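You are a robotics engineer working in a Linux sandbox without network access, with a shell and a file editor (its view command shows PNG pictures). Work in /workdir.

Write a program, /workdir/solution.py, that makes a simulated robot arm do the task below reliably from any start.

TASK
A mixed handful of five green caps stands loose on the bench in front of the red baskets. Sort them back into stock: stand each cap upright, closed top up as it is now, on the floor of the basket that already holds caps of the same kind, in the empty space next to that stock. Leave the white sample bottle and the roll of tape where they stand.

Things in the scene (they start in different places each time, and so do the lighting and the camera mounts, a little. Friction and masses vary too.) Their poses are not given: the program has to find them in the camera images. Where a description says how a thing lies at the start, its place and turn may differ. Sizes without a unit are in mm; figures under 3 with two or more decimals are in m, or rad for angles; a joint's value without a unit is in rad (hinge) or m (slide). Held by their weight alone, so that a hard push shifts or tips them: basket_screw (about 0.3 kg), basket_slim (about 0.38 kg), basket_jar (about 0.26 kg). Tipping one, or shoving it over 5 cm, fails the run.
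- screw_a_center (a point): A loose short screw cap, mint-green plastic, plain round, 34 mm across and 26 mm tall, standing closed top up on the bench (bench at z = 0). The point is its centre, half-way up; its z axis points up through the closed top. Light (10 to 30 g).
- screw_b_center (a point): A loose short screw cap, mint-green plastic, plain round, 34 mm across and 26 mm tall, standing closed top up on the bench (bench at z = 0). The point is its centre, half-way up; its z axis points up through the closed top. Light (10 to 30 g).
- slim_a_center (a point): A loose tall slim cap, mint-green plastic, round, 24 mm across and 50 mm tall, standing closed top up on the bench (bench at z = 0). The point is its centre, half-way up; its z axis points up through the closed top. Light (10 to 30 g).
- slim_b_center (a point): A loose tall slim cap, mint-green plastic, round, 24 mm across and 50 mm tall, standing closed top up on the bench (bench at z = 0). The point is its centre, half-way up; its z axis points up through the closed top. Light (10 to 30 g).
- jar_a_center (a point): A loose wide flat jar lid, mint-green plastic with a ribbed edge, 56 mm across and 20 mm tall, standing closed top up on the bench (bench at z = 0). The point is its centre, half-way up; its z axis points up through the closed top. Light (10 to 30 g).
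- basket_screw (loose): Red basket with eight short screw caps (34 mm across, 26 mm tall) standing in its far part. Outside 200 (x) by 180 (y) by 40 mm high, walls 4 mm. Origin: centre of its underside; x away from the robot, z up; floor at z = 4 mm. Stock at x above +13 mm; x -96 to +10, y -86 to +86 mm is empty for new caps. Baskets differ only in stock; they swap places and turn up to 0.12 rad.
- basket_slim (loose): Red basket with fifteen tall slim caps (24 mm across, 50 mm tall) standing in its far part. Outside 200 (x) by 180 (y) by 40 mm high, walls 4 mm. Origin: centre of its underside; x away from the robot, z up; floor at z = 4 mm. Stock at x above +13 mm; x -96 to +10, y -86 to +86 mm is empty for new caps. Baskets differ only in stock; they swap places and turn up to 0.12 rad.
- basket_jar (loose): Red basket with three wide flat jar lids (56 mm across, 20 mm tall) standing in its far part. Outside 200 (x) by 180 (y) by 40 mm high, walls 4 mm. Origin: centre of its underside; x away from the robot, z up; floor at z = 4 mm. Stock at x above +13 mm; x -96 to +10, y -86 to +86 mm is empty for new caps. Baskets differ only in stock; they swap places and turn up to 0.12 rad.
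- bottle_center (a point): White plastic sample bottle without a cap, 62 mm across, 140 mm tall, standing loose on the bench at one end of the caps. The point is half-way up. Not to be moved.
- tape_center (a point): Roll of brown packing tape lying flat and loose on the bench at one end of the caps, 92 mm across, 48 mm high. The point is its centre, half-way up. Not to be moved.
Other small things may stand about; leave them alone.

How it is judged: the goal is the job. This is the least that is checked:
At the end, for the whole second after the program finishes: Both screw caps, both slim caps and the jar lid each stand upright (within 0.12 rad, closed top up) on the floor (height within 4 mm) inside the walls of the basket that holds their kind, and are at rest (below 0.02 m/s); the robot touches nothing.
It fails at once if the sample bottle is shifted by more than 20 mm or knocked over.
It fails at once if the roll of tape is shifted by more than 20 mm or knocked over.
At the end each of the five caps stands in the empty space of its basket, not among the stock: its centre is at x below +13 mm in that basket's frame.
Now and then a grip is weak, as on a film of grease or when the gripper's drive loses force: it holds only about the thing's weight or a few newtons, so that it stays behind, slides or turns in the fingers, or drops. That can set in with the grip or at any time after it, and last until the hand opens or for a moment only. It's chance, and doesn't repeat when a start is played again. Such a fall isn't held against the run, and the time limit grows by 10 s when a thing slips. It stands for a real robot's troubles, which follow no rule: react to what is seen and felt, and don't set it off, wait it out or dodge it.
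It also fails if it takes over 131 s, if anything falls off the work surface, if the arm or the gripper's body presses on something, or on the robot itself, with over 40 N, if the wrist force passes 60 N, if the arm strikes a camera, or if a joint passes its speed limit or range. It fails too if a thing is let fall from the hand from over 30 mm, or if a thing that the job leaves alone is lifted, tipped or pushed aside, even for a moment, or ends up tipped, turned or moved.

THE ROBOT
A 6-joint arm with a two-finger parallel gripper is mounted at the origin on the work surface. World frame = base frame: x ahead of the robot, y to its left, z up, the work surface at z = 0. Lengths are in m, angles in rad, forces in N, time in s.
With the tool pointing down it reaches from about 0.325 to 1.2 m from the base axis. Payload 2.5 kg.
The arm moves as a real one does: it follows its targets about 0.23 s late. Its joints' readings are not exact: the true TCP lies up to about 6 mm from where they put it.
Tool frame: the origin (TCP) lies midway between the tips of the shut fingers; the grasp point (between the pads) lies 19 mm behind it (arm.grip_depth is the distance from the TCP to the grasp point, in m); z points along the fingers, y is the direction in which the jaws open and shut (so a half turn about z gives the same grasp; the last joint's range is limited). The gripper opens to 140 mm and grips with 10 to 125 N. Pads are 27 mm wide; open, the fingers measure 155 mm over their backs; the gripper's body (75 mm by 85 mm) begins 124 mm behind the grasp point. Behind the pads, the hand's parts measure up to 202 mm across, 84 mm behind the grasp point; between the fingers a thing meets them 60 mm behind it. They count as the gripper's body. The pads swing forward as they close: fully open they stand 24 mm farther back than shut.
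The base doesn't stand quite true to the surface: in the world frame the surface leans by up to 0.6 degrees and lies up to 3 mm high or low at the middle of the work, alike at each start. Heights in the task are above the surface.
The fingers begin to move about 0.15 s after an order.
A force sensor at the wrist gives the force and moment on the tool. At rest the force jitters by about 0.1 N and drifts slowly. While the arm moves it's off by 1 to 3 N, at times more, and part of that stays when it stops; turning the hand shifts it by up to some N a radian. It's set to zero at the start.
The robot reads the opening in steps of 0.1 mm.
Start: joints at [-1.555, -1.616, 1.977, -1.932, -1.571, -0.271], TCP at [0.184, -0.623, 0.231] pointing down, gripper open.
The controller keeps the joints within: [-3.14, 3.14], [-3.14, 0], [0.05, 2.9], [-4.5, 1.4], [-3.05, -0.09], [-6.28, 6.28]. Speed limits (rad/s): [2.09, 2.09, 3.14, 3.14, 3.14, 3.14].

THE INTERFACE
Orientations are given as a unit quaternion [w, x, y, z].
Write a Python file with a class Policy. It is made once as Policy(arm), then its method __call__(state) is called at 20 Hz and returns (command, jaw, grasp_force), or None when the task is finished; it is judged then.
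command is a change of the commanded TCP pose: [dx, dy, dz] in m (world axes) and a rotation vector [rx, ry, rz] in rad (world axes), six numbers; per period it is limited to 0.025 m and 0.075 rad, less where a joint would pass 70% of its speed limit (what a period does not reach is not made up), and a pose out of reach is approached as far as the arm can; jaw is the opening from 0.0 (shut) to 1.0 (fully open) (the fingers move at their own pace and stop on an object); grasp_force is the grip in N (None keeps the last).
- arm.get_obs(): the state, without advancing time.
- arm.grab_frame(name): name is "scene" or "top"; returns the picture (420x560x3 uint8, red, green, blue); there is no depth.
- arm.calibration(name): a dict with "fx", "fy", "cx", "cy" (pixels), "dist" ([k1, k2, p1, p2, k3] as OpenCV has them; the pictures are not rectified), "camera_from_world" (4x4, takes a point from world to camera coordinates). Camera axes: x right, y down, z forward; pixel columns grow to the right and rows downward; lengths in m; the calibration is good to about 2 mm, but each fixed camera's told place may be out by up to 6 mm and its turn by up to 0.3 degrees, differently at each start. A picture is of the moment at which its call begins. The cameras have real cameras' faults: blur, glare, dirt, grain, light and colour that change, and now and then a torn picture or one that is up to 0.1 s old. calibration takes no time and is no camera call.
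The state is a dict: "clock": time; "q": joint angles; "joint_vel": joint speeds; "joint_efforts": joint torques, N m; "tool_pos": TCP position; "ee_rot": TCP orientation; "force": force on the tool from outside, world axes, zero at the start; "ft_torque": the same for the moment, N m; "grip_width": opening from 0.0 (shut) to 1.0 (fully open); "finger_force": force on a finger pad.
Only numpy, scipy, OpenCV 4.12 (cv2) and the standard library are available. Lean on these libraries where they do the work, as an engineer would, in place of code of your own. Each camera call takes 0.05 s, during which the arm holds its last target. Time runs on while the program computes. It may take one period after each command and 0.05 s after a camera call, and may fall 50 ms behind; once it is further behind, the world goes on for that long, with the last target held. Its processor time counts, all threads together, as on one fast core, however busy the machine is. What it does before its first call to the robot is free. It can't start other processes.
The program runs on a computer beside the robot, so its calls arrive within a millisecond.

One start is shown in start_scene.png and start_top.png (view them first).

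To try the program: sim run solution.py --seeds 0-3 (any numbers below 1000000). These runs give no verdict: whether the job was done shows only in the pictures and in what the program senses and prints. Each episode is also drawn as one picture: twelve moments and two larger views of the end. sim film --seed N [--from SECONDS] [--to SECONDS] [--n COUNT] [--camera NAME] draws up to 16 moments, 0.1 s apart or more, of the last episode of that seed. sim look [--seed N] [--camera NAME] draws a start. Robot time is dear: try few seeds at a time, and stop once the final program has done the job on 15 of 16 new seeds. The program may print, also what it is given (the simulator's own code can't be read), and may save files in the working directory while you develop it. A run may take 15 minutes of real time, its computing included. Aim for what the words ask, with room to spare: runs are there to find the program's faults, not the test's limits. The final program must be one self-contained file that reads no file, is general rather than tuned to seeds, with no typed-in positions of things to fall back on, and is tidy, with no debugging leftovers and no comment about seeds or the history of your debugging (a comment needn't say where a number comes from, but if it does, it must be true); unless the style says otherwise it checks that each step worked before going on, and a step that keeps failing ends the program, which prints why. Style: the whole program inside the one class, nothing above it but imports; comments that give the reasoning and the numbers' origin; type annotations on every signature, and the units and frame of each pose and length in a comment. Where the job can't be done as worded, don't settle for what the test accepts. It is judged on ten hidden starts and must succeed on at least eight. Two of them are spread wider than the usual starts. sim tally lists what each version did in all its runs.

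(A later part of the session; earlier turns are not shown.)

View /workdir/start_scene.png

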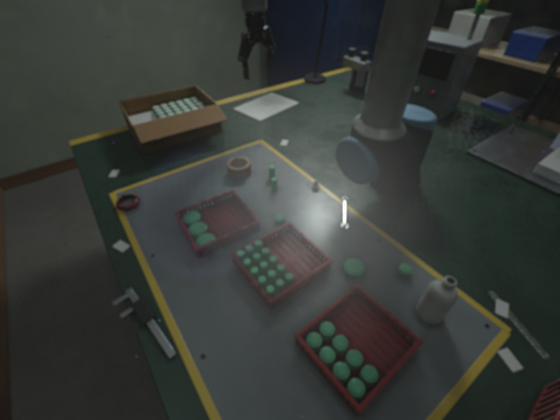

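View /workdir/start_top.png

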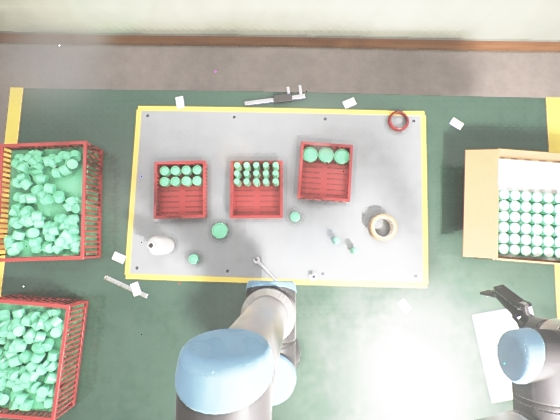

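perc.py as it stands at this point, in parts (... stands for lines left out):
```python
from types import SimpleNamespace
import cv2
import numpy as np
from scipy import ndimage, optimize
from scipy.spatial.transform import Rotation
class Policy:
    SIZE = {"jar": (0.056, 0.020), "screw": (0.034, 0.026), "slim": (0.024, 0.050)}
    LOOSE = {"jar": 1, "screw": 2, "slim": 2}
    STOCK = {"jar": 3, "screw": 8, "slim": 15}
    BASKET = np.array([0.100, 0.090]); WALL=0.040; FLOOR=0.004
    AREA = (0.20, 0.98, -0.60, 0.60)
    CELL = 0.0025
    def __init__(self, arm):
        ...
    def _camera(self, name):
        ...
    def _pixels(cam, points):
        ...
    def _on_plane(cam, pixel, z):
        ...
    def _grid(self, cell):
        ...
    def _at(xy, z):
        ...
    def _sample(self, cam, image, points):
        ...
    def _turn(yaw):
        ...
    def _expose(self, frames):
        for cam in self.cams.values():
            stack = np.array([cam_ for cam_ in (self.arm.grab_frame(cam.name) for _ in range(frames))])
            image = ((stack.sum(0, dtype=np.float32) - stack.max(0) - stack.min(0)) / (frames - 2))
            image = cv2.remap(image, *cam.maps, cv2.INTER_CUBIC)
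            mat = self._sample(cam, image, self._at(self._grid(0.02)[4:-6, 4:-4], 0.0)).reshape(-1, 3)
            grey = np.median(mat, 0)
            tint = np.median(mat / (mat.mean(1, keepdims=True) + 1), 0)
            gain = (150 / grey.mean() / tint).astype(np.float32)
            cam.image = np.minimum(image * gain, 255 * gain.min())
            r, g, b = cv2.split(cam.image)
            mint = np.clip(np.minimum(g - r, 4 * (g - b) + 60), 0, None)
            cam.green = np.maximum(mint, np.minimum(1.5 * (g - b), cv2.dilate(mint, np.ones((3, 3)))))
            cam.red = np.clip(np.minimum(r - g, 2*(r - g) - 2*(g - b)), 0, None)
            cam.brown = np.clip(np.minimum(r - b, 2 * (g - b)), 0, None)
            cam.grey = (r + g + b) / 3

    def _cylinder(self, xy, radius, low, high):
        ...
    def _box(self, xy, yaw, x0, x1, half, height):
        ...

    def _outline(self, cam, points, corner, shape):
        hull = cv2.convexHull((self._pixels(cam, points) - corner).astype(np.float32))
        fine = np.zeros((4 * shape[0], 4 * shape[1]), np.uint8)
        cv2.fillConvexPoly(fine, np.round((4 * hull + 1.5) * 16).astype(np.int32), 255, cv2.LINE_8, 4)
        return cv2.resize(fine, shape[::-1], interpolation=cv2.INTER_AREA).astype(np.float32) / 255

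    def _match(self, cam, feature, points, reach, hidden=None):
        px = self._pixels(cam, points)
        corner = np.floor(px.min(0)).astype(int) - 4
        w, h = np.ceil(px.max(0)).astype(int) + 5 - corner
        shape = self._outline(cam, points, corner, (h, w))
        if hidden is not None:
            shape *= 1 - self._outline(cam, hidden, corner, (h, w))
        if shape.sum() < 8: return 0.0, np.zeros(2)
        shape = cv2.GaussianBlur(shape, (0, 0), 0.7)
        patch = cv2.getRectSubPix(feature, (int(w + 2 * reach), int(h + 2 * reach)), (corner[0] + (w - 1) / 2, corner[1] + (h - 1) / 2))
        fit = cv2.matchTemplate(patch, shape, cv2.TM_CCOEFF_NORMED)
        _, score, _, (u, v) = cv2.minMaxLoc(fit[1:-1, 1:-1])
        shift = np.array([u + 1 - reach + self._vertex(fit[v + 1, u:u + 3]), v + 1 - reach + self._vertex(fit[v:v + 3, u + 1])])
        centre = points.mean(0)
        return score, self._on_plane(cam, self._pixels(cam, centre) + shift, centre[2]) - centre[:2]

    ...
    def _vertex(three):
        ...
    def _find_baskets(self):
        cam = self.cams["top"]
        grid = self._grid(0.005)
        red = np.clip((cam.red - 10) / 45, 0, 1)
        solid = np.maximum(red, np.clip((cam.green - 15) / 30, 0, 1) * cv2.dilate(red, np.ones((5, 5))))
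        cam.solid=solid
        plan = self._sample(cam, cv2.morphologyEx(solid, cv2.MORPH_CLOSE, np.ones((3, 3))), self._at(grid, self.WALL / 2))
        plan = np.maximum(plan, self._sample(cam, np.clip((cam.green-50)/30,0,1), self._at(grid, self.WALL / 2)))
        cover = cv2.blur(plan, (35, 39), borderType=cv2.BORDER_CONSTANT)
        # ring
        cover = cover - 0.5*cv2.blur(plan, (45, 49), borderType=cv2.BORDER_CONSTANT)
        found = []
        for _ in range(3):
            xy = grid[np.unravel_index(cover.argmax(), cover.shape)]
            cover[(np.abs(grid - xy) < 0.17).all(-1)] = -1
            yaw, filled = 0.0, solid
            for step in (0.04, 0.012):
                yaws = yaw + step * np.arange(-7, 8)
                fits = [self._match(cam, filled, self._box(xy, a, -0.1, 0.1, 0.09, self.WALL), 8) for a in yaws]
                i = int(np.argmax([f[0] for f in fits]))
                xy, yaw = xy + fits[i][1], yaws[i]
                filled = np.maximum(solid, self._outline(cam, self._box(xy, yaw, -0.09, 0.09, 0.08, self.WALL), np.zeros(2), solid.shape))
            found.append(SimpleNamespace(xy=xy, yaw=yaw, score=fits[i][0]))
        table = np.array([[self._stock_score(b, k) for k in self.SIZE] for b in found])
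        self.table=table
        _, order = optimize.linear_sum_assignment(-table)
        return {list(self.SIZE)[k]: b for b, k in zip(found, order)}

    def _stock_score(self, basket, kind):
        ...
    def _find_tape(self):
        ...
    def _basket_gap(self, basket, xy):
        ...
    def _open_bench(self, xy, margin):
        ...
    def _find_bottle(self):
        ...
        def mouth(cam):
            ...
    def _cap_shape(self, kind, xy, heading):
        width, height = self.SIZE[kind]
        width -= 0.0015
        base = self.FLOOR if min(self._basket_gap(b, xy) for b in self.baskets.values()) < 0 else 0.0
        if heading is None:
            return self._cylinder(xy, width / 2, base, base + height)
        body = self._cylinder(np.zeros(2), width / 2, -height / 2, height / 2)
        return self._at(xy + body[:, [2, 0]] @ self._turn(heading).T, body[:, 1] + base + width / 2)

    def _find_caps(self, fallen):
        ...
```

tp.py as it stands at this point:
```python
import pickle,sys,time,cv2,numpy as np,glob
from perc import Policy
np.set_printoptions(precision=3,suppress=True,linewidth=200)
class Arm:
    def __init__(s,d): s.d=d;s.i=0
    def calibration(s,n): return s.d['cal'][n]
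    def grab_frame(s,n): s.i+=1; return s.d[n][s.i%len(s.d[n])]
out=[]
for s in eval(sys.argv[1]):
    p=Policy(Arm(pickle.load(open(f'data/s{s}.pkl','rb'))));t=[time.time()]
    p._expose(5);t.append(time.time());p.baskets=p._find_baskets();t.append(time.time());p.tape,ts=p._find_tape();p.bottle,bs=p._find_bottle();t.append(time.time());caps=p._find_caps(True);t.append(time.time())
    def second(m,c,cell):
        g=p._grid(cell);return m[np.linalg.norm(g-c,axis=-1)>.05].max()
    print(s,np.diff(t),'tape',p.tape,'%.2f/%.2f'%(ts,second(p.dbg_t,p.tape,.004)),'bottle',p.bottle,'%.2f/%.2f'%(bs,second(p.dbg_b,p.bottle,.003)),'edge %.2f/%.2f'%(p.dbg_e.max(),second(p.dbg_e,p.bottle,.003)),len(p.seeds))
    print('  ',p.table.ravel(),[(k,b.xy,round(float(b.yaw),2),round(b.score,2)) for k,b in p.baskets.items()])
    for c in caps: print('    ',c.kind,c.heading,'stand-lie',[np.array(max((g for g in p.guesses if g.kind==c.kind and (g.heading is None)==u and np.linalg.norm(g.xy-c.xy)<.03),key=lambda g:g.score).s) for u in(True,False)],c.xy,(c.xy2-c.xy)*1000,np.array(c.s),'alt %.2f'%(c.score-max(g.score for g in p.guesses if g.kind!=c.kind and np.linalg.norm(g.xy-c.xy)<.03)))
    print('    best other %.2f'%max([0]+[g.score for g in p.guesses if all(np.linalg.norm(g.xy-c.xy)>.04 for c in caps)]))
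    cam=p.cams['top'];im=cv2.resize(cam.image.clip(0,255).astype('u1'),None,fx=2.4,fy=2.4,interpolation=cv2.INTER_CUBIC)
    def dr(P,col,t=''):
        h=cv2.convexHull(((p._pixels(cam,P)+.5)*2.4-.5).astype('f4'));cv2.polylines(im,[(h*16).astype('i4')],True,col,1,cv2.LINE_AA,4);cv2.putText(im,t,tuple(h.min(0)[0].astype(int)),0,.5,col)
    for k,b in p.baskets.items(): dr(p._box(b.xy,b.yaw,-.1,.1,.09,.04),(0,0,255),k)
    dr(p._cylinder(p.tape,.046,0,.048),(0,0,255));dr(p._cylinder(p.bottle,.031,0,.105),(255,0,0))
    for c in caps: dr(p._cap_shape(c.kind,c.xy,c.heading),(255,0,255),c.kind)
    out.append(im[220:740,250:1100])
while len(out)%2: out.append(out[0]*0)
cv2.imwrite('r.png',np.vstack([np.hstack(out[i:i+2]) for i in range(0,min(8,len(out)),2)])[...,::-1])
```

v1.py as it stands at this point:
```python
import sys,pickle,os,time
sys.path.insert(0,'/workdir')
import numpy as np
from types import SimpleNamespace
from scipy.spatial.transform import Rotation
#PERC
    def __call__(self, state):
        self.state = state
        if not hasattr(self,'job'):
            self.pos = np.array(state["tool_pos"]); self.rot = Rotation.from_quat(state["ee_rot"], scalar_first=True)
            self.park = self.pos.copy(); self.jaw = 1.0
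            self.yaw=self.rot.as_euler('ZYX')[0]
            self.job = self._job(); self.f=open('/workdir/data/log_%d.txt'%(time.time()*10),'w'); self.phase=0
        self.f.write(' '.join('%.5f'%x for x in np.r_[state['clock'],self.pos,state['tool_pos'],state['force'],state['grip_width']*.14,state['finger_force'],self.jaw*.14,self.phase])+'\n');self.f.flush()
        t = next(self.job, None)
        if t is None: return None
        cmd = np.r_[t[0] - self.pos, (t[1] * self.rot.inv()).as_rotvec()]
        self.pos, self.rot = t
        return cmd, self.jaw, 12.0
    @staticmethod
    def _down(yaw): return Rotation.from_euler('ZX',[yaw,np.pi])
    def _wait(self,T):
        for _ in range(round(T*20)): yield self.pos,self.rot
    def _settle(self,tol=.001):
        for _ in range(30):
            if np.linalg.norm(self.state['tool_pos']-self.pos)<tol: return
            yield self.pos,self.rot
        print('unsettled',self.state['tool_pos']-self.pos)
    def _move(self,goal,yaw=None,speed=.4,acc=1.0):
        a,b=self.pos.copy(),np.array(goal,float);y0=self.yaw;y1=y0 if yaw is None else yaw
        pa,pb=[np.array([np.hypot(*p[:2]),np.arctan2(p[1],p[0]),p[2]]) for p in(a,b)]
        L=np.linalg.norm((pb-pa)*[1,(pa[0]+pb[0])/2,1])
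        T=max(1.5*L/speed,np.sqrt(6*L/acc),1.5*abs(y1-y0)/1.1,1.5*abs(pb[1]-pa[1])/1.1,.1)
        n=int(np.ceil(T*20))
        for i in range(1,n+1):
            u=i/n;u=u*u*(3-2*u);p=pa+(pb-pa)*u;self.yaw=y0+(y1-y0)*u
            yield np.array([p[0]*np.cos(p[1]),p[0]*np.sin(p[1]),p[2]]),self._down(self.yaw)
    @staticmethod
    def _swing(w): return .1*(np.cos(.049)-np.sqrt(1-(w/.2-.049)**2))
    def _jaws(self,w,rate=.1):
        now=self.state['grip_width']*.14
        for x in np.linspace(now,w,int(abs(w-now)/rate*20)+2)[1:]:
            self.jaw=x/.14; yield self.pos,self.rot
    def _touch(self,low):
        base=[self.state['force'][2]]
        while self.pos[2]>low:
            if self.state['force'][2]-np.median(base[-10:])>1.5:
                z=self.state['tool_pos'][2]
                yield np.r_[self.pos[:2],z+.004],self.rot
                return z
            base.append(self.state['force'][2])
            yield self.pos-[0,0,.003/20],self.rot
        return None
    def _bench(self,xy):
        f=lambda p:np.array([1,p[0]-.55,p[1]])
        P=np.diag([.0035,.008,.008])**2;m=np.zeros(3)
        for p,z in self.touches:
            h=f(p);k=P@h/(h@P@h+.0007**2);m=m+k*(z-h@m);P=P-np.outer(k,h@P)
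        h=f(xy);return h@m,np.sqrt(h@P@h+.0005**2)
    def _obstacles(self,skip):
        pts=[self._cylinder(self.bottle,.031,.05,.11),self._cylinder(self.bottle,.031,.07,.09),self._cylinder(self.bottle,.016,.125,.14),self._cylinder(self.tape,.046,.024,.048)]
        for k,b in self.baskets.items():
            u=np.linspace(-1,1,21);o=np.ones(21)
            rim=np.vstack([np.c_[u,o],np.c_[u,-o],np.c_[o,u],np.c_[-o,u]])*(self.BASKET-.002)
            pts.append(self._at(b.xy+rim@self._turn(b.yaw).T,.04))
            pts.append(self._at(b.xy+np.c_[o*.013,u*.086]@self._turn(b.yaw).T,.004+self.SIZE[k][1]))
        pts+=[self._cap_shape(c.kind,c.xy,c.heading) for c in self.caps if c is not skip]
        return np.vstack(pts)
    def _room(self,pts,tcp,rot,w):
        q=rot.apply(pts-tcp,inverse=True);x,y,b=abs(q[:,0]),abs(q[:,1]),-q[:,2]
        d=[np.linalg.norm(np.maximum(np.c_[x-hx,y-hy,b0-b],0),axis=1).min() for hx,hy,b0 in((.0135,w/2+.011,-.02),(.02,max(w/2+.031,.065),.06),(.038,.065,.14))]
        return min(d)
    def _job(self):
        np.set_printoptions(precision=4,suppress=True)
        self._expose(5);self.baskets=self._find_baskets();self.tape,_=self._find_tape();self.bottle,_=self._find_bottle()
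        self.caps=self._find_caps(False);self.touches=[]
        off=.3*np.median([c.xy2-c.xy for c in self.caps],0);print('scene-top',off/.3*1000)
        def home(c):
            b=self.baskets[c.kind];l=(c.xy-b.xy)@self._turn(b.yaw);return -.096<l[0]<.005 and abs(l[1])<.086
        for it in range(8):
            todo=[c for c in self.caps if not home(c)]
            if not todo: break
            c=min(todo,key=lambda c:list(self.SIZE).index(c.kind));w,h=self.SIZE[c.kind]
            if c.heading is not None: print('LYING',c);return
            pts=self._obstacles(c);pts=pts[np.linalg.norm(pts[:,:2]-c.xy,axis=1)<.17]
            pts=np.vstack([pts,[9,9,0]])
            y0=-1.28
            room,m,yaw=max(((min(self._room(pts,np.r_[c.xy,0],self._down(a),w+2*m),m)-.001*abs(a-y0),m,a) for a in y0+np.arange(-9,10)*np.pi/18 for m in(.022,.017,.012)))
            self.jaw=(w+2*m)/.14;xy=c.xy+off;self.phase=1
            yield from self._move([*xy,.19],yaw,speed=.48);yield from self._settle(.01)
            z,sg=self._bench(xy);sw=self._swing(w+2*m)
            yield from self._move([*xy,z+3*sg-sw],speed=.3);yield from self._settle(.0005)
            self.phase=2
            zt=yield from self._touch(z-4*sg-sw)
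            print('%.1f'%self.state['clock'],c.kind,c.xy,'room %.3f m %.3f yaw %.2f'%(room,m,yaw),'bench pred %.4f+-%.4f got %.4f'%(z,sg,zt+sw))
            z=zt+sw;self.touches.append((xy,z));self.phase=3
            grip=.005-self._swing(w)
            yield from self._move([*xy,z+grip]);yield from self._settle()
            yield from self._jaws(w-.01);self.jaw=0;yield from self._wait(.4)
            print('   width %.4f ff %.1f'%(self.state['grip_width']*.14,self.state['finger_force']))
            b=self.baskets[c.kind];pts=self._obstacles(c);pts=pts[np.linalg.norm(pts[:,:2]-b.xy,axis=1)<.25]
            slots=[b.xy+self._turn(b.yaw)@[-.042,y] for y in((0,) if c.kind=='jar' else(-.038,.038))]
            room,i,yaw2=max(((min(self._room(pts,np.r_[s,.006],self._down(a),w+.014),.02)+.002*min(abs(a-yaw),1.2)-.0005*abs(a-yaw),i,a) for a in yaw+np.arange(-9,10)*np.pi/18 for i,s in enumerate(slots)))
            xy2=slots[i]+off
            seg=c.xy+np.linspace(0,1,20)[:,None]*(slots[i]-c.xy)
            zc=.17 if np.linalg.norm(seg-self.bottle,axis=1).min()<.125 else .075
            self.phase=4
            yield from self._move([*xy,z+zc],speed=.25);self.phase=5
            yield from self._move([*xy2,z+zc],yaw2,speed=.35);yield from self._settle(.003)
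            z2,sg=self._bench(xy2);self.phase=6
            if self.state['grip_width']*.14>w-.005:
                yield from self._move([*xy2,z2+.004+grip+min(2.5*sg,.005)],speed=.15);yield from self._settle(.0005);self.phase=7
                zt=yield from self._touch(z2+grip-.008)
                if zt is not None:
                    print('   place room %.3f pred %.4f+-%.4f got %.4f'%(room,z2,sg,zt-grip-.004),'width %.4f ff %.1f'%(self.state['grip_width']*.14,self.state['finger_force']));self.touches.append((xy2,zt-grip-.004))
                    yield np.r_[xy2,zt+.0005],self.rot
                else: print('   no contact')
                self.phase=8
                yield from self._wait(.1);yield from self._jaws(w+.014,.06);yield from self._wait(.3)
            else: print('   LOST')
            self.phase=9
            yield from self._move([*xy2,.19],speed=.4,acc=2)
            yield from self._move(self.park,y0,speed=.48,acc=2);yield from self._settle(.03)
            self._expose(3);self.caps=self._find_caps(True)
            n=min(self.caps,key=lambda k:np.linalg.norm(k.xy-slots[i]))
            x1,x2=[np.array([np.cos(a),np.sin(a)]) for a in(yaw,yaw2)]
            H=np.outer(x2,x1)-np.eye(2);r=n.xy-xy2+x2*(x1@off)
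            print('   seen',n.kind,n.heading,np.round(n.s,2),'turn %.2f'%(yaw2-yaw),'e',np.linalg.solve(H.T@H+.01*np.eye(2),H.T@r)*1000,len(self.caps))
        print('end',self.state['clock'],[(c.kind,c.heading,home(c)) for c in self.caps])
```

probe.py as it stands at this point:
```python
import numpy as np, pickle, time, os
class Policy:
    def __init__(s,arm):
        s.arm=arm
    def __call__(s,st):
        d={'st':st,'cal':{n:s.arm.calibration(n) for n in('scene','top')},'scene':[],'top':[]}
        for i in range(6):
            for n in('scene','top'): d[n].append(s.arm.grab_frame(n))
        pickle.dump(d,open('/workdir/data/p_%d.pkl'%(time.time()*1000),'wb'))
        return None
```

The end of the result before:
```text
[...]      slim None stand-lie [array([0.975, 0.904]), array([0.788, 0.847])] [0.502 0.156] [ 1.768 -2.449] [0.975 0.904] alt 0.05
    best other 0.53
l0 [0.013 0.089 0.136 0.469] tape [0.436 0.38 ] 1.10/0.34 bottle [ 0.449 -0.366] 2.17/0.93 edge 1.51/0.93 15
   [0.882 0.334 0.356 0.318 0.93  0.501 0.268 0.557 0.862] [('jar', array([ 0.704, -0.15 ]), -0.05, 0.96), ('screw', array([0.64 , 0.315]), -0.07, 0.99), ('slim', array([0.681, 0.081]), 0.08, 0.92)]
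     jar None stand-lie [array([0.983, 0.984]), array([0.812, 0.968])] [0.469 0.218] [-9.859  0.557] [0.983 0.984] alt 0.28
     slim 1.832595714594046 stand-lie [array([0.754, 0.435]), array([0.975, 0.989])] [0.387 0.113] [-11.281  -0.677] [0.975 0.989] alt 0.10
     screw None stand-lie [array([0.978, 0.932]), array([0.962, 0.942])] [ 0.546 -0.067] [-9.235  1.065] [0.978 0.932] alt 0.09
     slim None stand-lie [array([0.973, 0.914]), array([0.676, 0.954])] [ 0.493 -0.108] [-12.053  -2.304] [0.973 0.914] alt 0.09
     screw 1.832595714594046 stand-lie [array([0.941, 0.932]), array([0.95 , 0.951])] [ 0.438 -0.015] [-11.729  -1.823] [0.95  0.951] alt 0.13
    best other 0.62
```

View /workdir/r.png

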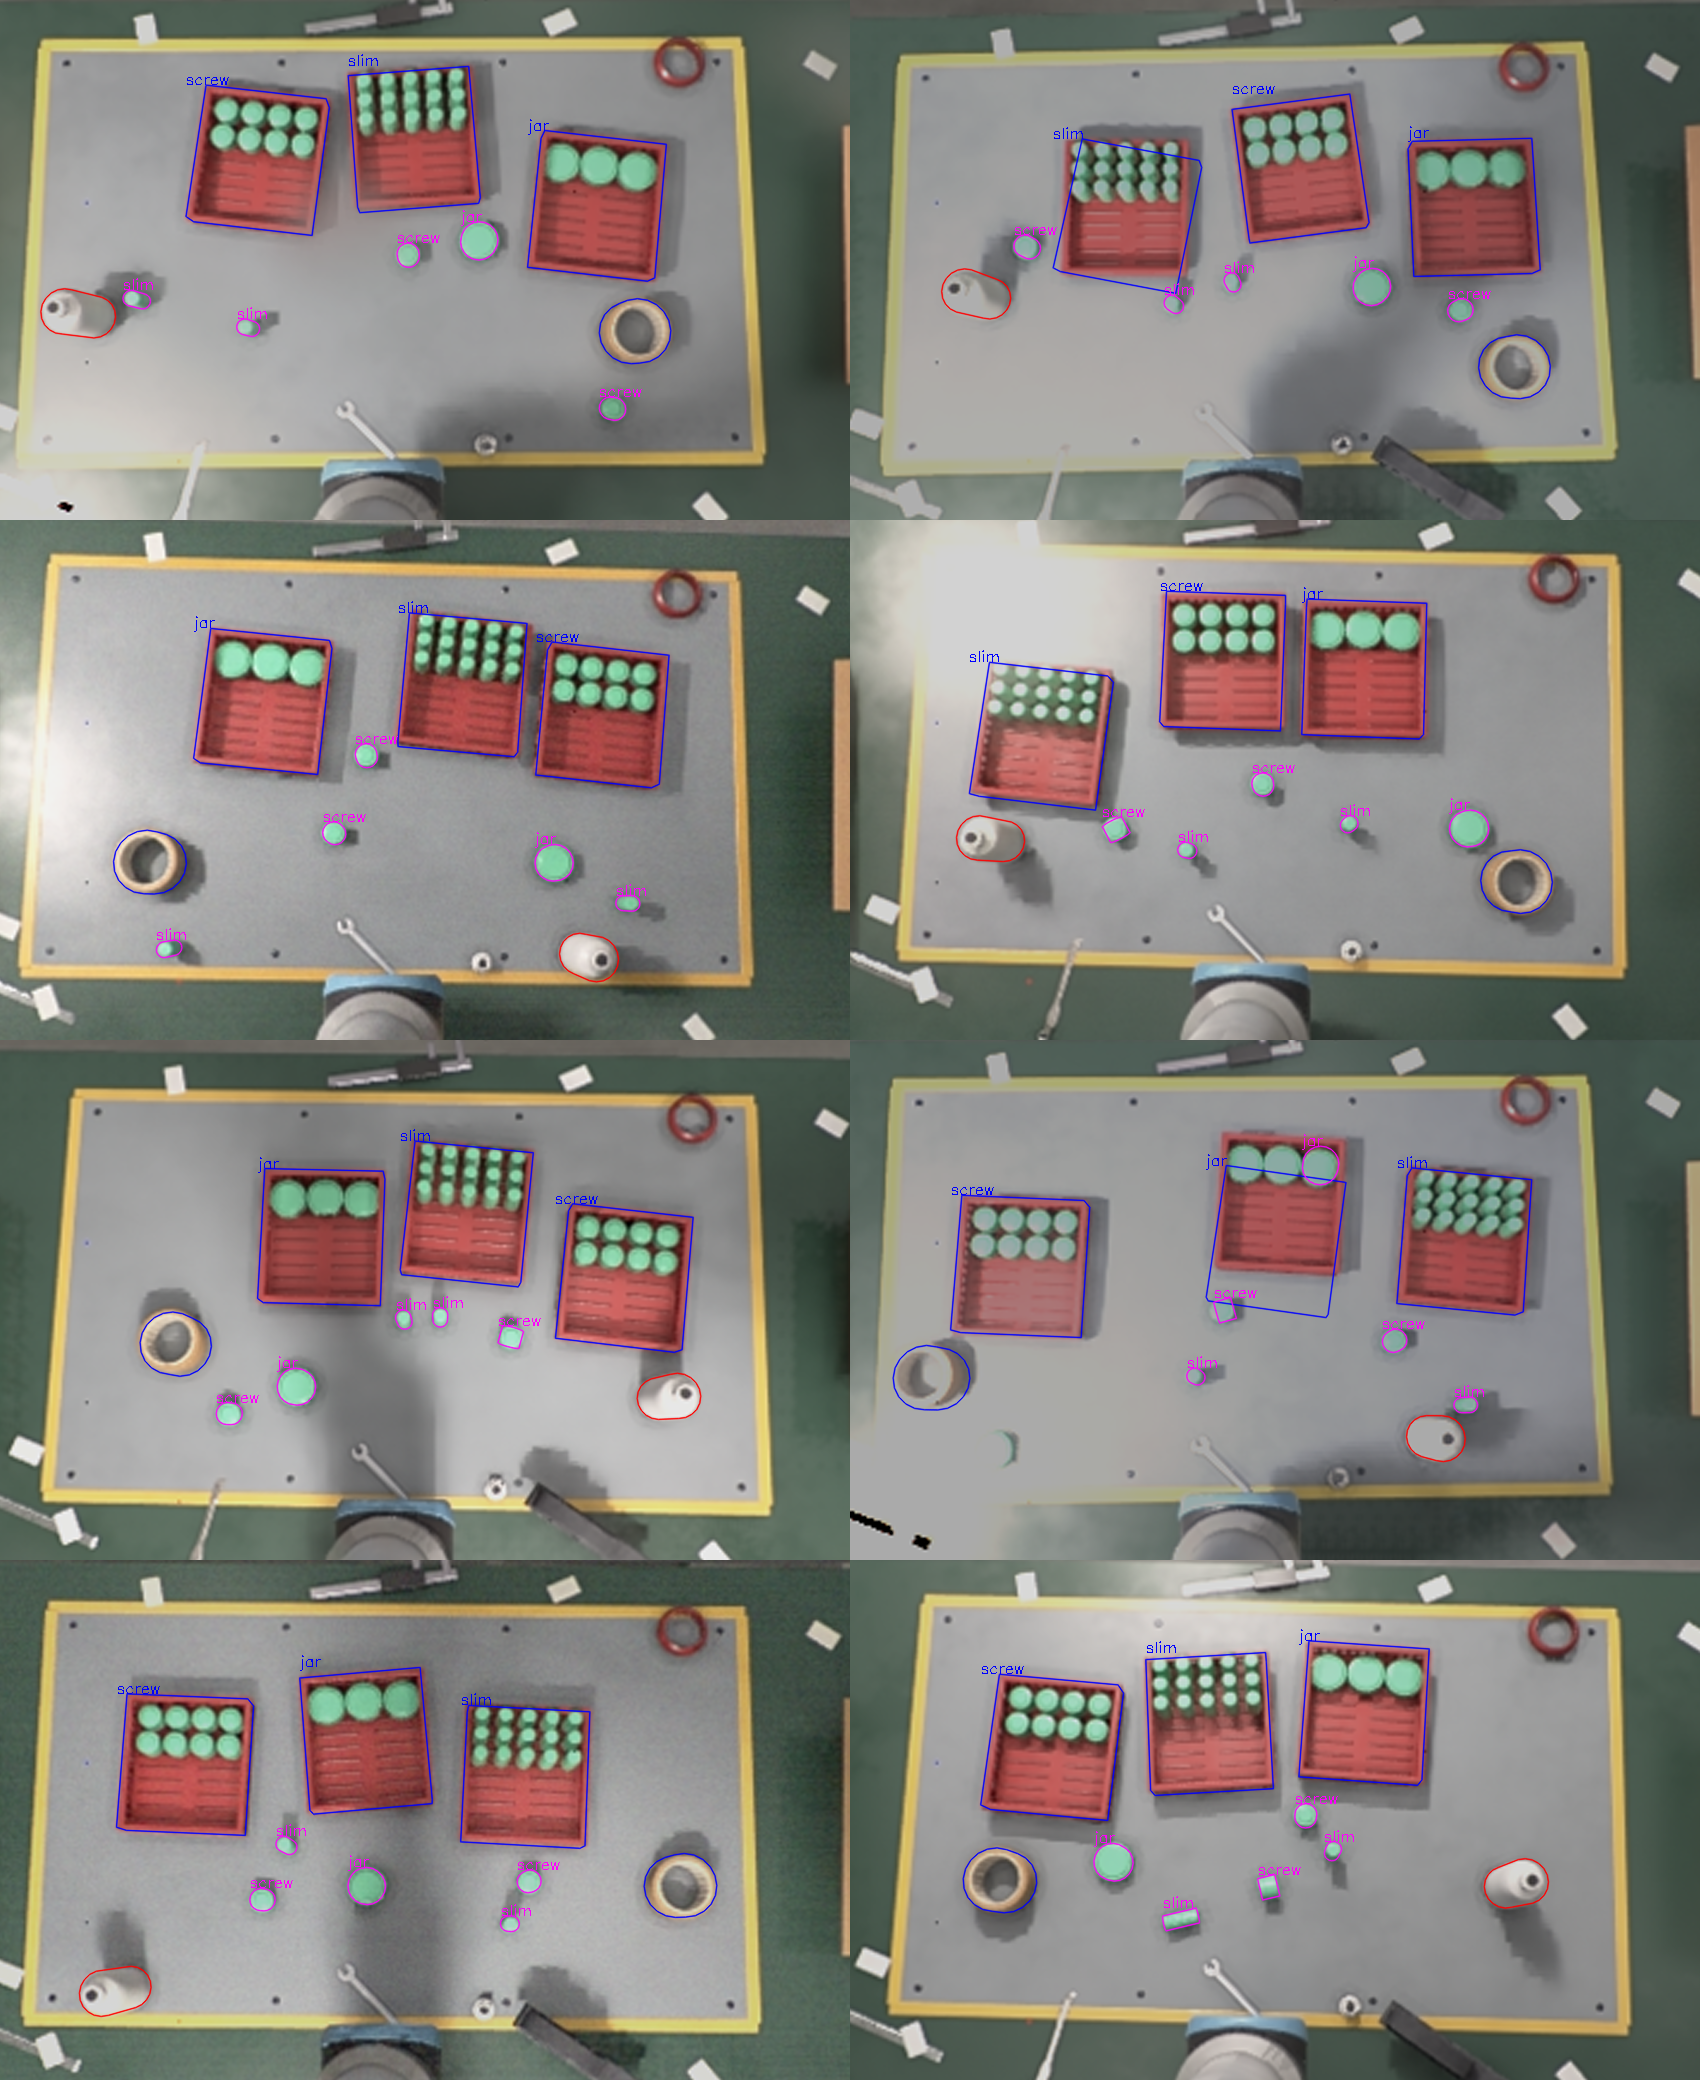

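```bash
cd /workdir; python3 - <<'E'
s=open('perc.py').read()
a=s.index("            gain = (150");b=s.index("            r, g, b = ")
s=s[:a]+'''            burnt = np.clip((image.min(2, keepdims=True) - 200) / 55, 0, 1)
            cam.image = (image * 150 / grey.mean() / (tint + burnt * (1 - tint))).astype(np.float32)
'''+s[b:]
a=s.index("            mint = ");b=s.index("            cam.red =")
s=s[:a]+'''            mint = np.clip(np.minimum(g - r, 4 * (g - b) + 80), 0, None)
            cam.green = np.maximum(mint, np.minimum(1.2 * (g - b), cv2.dilate(mint, np.ones((3, 3)))))
'''+s[b:]
a=s.index("        red = np.clip((cam.red - 10)");b=s.index("        table = np.array")
s=s[:a]+'''        red = np.clip((cam.red - 8) / 40, 0, 1)
        green = np.clip((cam.green - 12) / 25, 0, 1)
        solid = np.maximum(red, green * cv2.dilate(red, np.ones((17, 17))))
        cam.solid=solid=cv2.morphologyEx(solid, cv2.MORPH_CLOSE, np.ones((3, 3)))
        plan = self._sample(cam, solid, self._at(grid, self.WALL / 2))
        cover = cv2.blur(plan, (35, 39), borderType=cv2.BORDER_CONSTANT) + 0.5 * cv2.blur(self._sample(cam, red, self._at(grid, self.WALL / 2)), (35, 39), borderType=cv2.BORDER_CONSTANT)
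        found = []
        for _ in range(3):
            xy = grid[np.unravel_index(cover.argmax(), cover.shape)]
            cover[(np.abs(grid - xy) < 0.17).all(-1)] = -1
            yaw = 0.0
            for step in (0.04, 0.01):
                yaws = yaw + step * np.arange(-7, 8)
                fits = [self._match(cam, solid, self._box(xy, a, -0.1, 0.1, 0.09, self.WALL), 14, rim=True) for a in yaws]
                i = int(np.argmax([f[0] for f in fits]))
                xy, yaw = xy + fits[i][1], yaws[i]
            found.append(SimpleNamespace(xy=xy, yaw=yaw, score=fits[i][0]))
'''+s[b:]
s=s.replace("hidden=None):","hidden=None, rim=False):")
s=s.replace("""        fit = cv2.matchTemplate(patch, shape, cv2.TM_CCOEFF_NORMED)
        _, score""","""        if rim:
            shape -= cv2.GaussianBlur(shape, (0, 0), 2.5, borderType=cv2.BORDER_CONSTANT)
            fit = cv2.matchTemplate(patch, shape - shape.mean(), cv2.TM_CCORR) / (np.abs(shape).sum() / 2)
        else:
            fit = cv2.matchTemplate(patch, shape, cv2.TM_CCOEFF_NORMED)
        _, score""")
s=s.replace("        width -= 0.0015\n","        width -= 0.001\n")
open('perc.py','w').write(s)
t=open('tp.py').read()
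t=t.replace("_find_caps(True)","_find_caps(False)").replace("c.heading,'stand-lie',[np.array(max((g for g in p.guesses if g.kind==c.kind and (g.heading is None)==u and np.linalg.norm(g.xy-c.xy)<.03),key=lambda g:g.score).s) for u in(True,False)],","")
open('tp.py','w').write(t)
E
sed -i "s/p_%d.pkl'%(time.time()\*1000)/p_%d.pkl'%abs(d['cal']['top']['camera_from_world'][0,3]*1e9)/" probe.py
for s in 8 9 10 11 12 13 14 15; do sim run probe.py --seeds $s >/dev/null; mv data/p_*.pkl data/s$s.pkl; done
python3 tp.py "range(8)" | grep -vE "^     s|^     j"; cp r.png r1.png;python3 tp.py "range(8,16)"
```

View /workdir/r.png

```text
0 [0.05  0.097 0.145 0.056] tape [ 0.432 -0.352] 0.93/0.37 bottle [0.461 0.444] 2.01/1.07 edge 1.33/1.06 17
   [0.858 0.306 0.349 0.34  0.909 0.483 0.269 0.589 0.766] [('jar', array([ 0.619, -0.303]), -0.12, 0.82), ('screw', array([0.692, 0.199]), -0.13, 0.82), ('slim', array([ 0.724, -0.034]), 0.04, 0.72)]
    best other 0.58
1 [0.042 0.093 0.142 0.055] tape [ 0.368 -0.384] 0.93/0.42 bottle [0.488 0.399] 1.79/1.07 edge 1.23/1.07 17
   [0.844 0.321 0.368 0.303 0.873 0.448 0.302 0.601 0.796] [('jar', array([ 0.609, -0.336]), 0.01, 0.9), ('screw', array([ 0.675, -0.076]), 0.11, 0.77), ('slim', array([0.618, 0.188]), -0.03, 0.81)]
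    best other 0.57
2 [0.041 0.096 0.139 0.052] tape [0.412 0.356] 1.10/0.39 bottle [ 0.284 -0.285] 2.14/1.02 edge 1.56/1.02 16
   [0.866 0.347 0.353 0.32  0.916 0.516 0.229 0.598 0.837] [('jar', array([0.659, 0.198]), -0.09, 0.79), ('screw', array([ 0.647, -0.317]), -0.1, 0.81), ('slim', array([ 0.691, -0.104]), -0.12, 0.72)]
    best other 0.58
3 [0.039 0.088 0.135 0.048] tape [ 0.376 -0.38 ] 1.00/0.37 bottle [0.419 0.39 ] 2.30/1.08 edge 1.60/1.08 15
   [0.871 0.352 0.362 0.291 0.942 0.455 0.307 0.48  0.871] [('jar', array([ 0.692, -0.152]), 0.0, 0.73), ('screw', array([0.7  , 0.062]), 0.0, 0.72), ('slim', array([0.582, 0.333]), -0.08, 0.71)]
    best other 0.59
4 [0.043 0.089 0.12  0.049] tape [0.472 0.348] 1.12/0.36 bottle [ 0.401 -0.375] 2.29/1.29 edge 1.62/1.29 15
   [0.866 0.301 0.358 0.321 0.919 0.522 0.356 0.626 0.819] [('jar', array([0.639, 0.133]), -0.01, 0.83), ('screw', array([ 0.58 , -0.322]), -0.1, 0.86), ('slim', array([ 0.678, -0.086]), -0.09, 0.76)]
    best other 0.61
5 [0.041 0.094 0.135 0.053] tape [0.42  0.456] 0.74/0.32 bottle [ 0.323 -0.27 ] 2.41/1.23 edge 1.71/1.23 16
   [0.867 0.367 0.346 0.343 0.906 0.43  0.294 0.559 0.78 ] [('jar', array([ 0.674, -0.056]), -0.07, 0.79), ('screw', array([0.583, 0.33 ]), -0.05, 0.88), ('slim', array([ 0.614, -0.332]), -0.11, 0.83)]
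    best other 0.59
6 [0.041 0.088 0.125 0.05 ] tape [ 0.448 -0.424] 0.87/0.36 bottle [0.29  0.387] 2.12/1.49 edge 1.48/1.32 16
   [0.874 0.31  0.38  0.339 0.896 0.486 0.288 0.622 0.827] [('jar', array([0.661, 0.041]), 0.1, 0.76), ('screw', array([0.622, 0.31 ]), -0.04, 0.83), ('slim', array([ 0.609, -0.196]), -0.04, 0.77)]
    best other 0.55
7 [0.036 0.094 0.142 0.051] tape [0.436 0.38 ] 1.10/0.34 bottle [ 0.449 -0.366] 2.17/0.97 edge 1.50/0.97 15
   [0.88  0.331 0.355 0.315 0.939 0.505 0.267 0.549 0.857] [('jar', array([ 0.704, -0.15 ]), -0.05, 0.76), ('screw', array([0.64 , 0.315]), -0.06, 0.88), ('slim', array([0.683, 0.082]), 0.06, 0.69)]
    best other 0.63
8 [0.055 0.095 0.143 0.057] tape [ 0.44 -0.42] 0.90/0.36 bottle [0.389 0.393] 2.02/1.04 edge 1.32/0.94 17
   [0.869 0.322 0.319 0.316 0.933 0.509 0.283 0.582 0.846] [('jar', array([0.717, 0.003]), -0.06, 0.69), ('screw', array([ 0.607, -0.243]), 0.07, 0.8), ('slim', array([0.554, 0.284]), -0.03, 0.78)]
     screw [0.328 0.271] [ 1.374 -2.643] [0.977 0.966] alt 0.08
     jar [ 0.427 -0.143] [ 2.978 -0.692] [0.988 0.934] alt 0.27
     slim [0.379 0.207] [ 2.116 -1.451] [0.947 0.957] alt 0.09
     slim [ 0.496 -0.057] [3.446 2.257] [0.968 0.854] alt 0.10
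     screw [ 0.349 -0.329] [7.546 8.854] [0.977 0.801] alt 0.08
    best other 0.56
9 [0.043 0.091 0.143 0.055] tape [ 0.296 -0.5  ] 0.70/0.31 bottle [0.305 0.537] 1.03/0.83 edge 1.03/0.82 19
   [0.827 0.404 0.402 0.243 0.552 0.628 0.351 0.767 0.411] [('jar', array([ 0.682, -0.179]), -0.1, 0.82), ('slim', array([0.717, 0.082]), 0.1, 0.64), ('screw', array([0.611, 0.309]), 0.06, 0.88)]
     screw [ 0.372 -0.303] [-11.735   2.008] [0.911 0.977] alt 0.13
     screw [ 0.447 -0.199] [-11.903   4.485] [0.911 0.973] alt 0.14
     slim [0.56  0.047] [-10.503   4.692] [0.885 0.957] alt 0.05
     slim [0.428 0.123] [-12.348   4.199] [0.876 0.965] alt 0.07
     jar [0.342 0.335] [-21.479   8.765] [0.621 0.929] alt 0.12
    best other 0.58
10 [0.036 0.087 0.129 0.048] tape [0.38  0.376] 1.14/0.37 bottle [ 0.452 -0.396] 2.14/0.97 edge 1.47/0.97 16
   [0.837 0.324 0.376 0.353 0.914 0.458 0.277 0.614 0.796] [('jar', array([ 0.626, -0.357]), -0.04, 0.89), ('screw', array([0.589, 0.348]), -0.09, 0.81), ('slim', array([0.614, 0.081]), 0.08, 0.73)]
     screw [0.461 0.084] [-4.815  0.219] [0.983 0.952] alt 0.12
     slim [0.428 0.178] [-4.141  1.168] [0.977 0.934] alt 0.08
     jar [ 0.481 -0.209] [-5.064 -2.52 ] [0.992 0.901] alt 0.25
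     screw [ 0.542 -0.152] [-1.685  1.205] [0.981 0.734] alt 0.10
     slim [ 0.544 -0.083] [-2.273  4.375] [0.985 0.679] alt 0.08
    best other 0.63
11 [0.038 0.092 0.133 0.034] tape [ 0.372 -0.372] 0.93/0.53 bottle [0.431 0.411] 1.63/0.98 edge 1.11/0.98 10
   [0.842 0.41  0.37  0.304 0.542 0.865 0.333 0.863 0.441] [('jar', array([ 0.701, -0.008]), 0.02, 0.71), ('slim', array([0.589, 0.304]), -0.09, 0.62), ('screw', array([ 0.649, -0.268]), -0.11, 0.6)]
     screw [0.368 0.233] [-1.757 -6.095] [0.967 0.952] alt 0.10
     slim [0.477 0.135] [ 2.218 -4.362] [0.978 0.918] alt 0.07
     screw [ 0.493 -0.362] [ 1.49  -5.879] [0.951 0.959] alt 0.10
     jar [ 0.429 -0.223] [ -6.43 -10.07] [0.851 0.945] alt 0.21
     slim [ 0.5   -0.115] [ 2.679 -4.676] [0.827 0.947] alt 0.01
    best other 0.63
12 [0.039 0.094 0.145 0.045] tape [0.428 0.392] 1.12/0.33 bottle [ 0.398 -0.396] 1.86/1.32 edge 1.45/1.32 14
   [0.852 0.409 0.409 0.302 0.94  0.497 0.221 0.582 0.85 ] [('jar', array([ 0.586, -0.34 ]), -0.01, 0.87), ('screw', array([0.685, 0.157]), -0.08, 0.84), ('slim', array([ 0.699, -0.092]), -0.09, 0.74)]
     screw [0.448 0.287] [-2.331 -6.663] [0.994 0.953] alt 0.09
     jar [0.546 0.009] [-2.368 -7.792] [0.987 0.962] alt 0.29
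     screw [0.54 0.24] [-2.775 -6.735] [0.993 0.947] alt 0.09
     slim [ 0.553 -0.089] [-1.528 -6.268] [0.968 0.912] alt 0.09
     slim [ 0.466 -0.142] [-0.982 -8.514] [0.955 0.923] alt 0.08
    best other 0.58
13 [0.04  0.093 0.145 0.047] tape [ 0.424 -0.38 ] 0.92/0.37 bottle [0.491 0.351] 1.41/1.02 edge 1.41/1.02 13
   [0.848 0.369 0.378 0.321 0.938 0.508 0.247 0.586 0.835] [('jar', array([ 0.611, -0.291]), 0.07, 0.82), ('screw', array([0.686, 0.264]), -0.06, 0.86), ('slim', array([ 0.727, -0.041]), -0.11, 0.74)]
     screw [ 0.422 -0.22 ] [-14.822  -5.301] [0.979 0.982] alt 0.10
     jar [ 0.549 -0.023] [-16.093  -7.719] [0.989 0.939] alt 0.30
     screw [0.576 0.055] [-14.026  -5.468] [0.98 0.92] alt 0.10
     slim [ 0.539 -0.122] [-14.308  -4.951] [0.948 0.97 ] alt 0.10
     slim [0.323 0.297] [-12.538  -8.389] [0.913 0.949] alt 0.09
    best other 0.56
14 [0.036 0.095 0.15  0.051] tape [ 0.372 -0.432] 0.99/0.32 bottle [0.431 0.375] 2.20/0.97 edge 1.57/0.97 16
   [0.88  0.414 0.419 0.279 0.941 0.454 0.256 0.544 0.882] [('jar', array([ 0.64 , -0.303]), -0.1, 0.82), ('screw', array([ 0.71 , -0.041]), 0.1, 0.77), ('slim', array([0.667, 0.217]), 0.05, 0.82)]
     jar [0.482 0.205] [-0.722 -5.073] [0.985 0.978] alt 0.32
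     screw [ 0.321 -0.314] [ 2.395 -0.668] [0.977 0.97 ] alt 0.10
     screw [0.41  0.146] [ 0.093 -5.005] [0.971 0.972] alt 0.09
     slim [ 0.517 -0.015] [ 1.211 -2.872] [0.974 0.966] alt 0.09
     slim [ 0.47  -0.215] [ 1.038 -0.883] [0.958 0.955] alt 0.10
    best other 0.61
15 [0.041 0.095 0.137 0.058] tape [0.372 0.356] 1.14/0.37 bottle [ 0.347 -0.267] 2.14/1.07 edge 1.47/1.07 17
   [0.88  0.372 0.344 0.23  0.559 0.88  0.299 0.936 0.492] [('jar', array([ 0.667, -0.057]), 0.09, 0.76), ('slim', array([0.685, 0.167]), -0.04, 0.82), ('screw', array([ 0.652, -0.29 ]), -0.1, 0.87)]
     jar [0.515 0.201] [-4.28  -6.566] [0.991 0.953] alt 0.29
     slim [0.422 0.173] [-2.434 -4.524] [0.98  0.942] alt 0.09
     screw [ 0.499 -0.246] [-3.901 -2.117] [0.975 0.925] alt 0.10
     screw [ 0.47  -0.098] [-4.032 -4.03 ] [0.979 0.916] alt 0.11
     slim [0.429 0.011] [-2.961 -3.802] [0.98  0.913] alt 0.10
    best other 0.55
```

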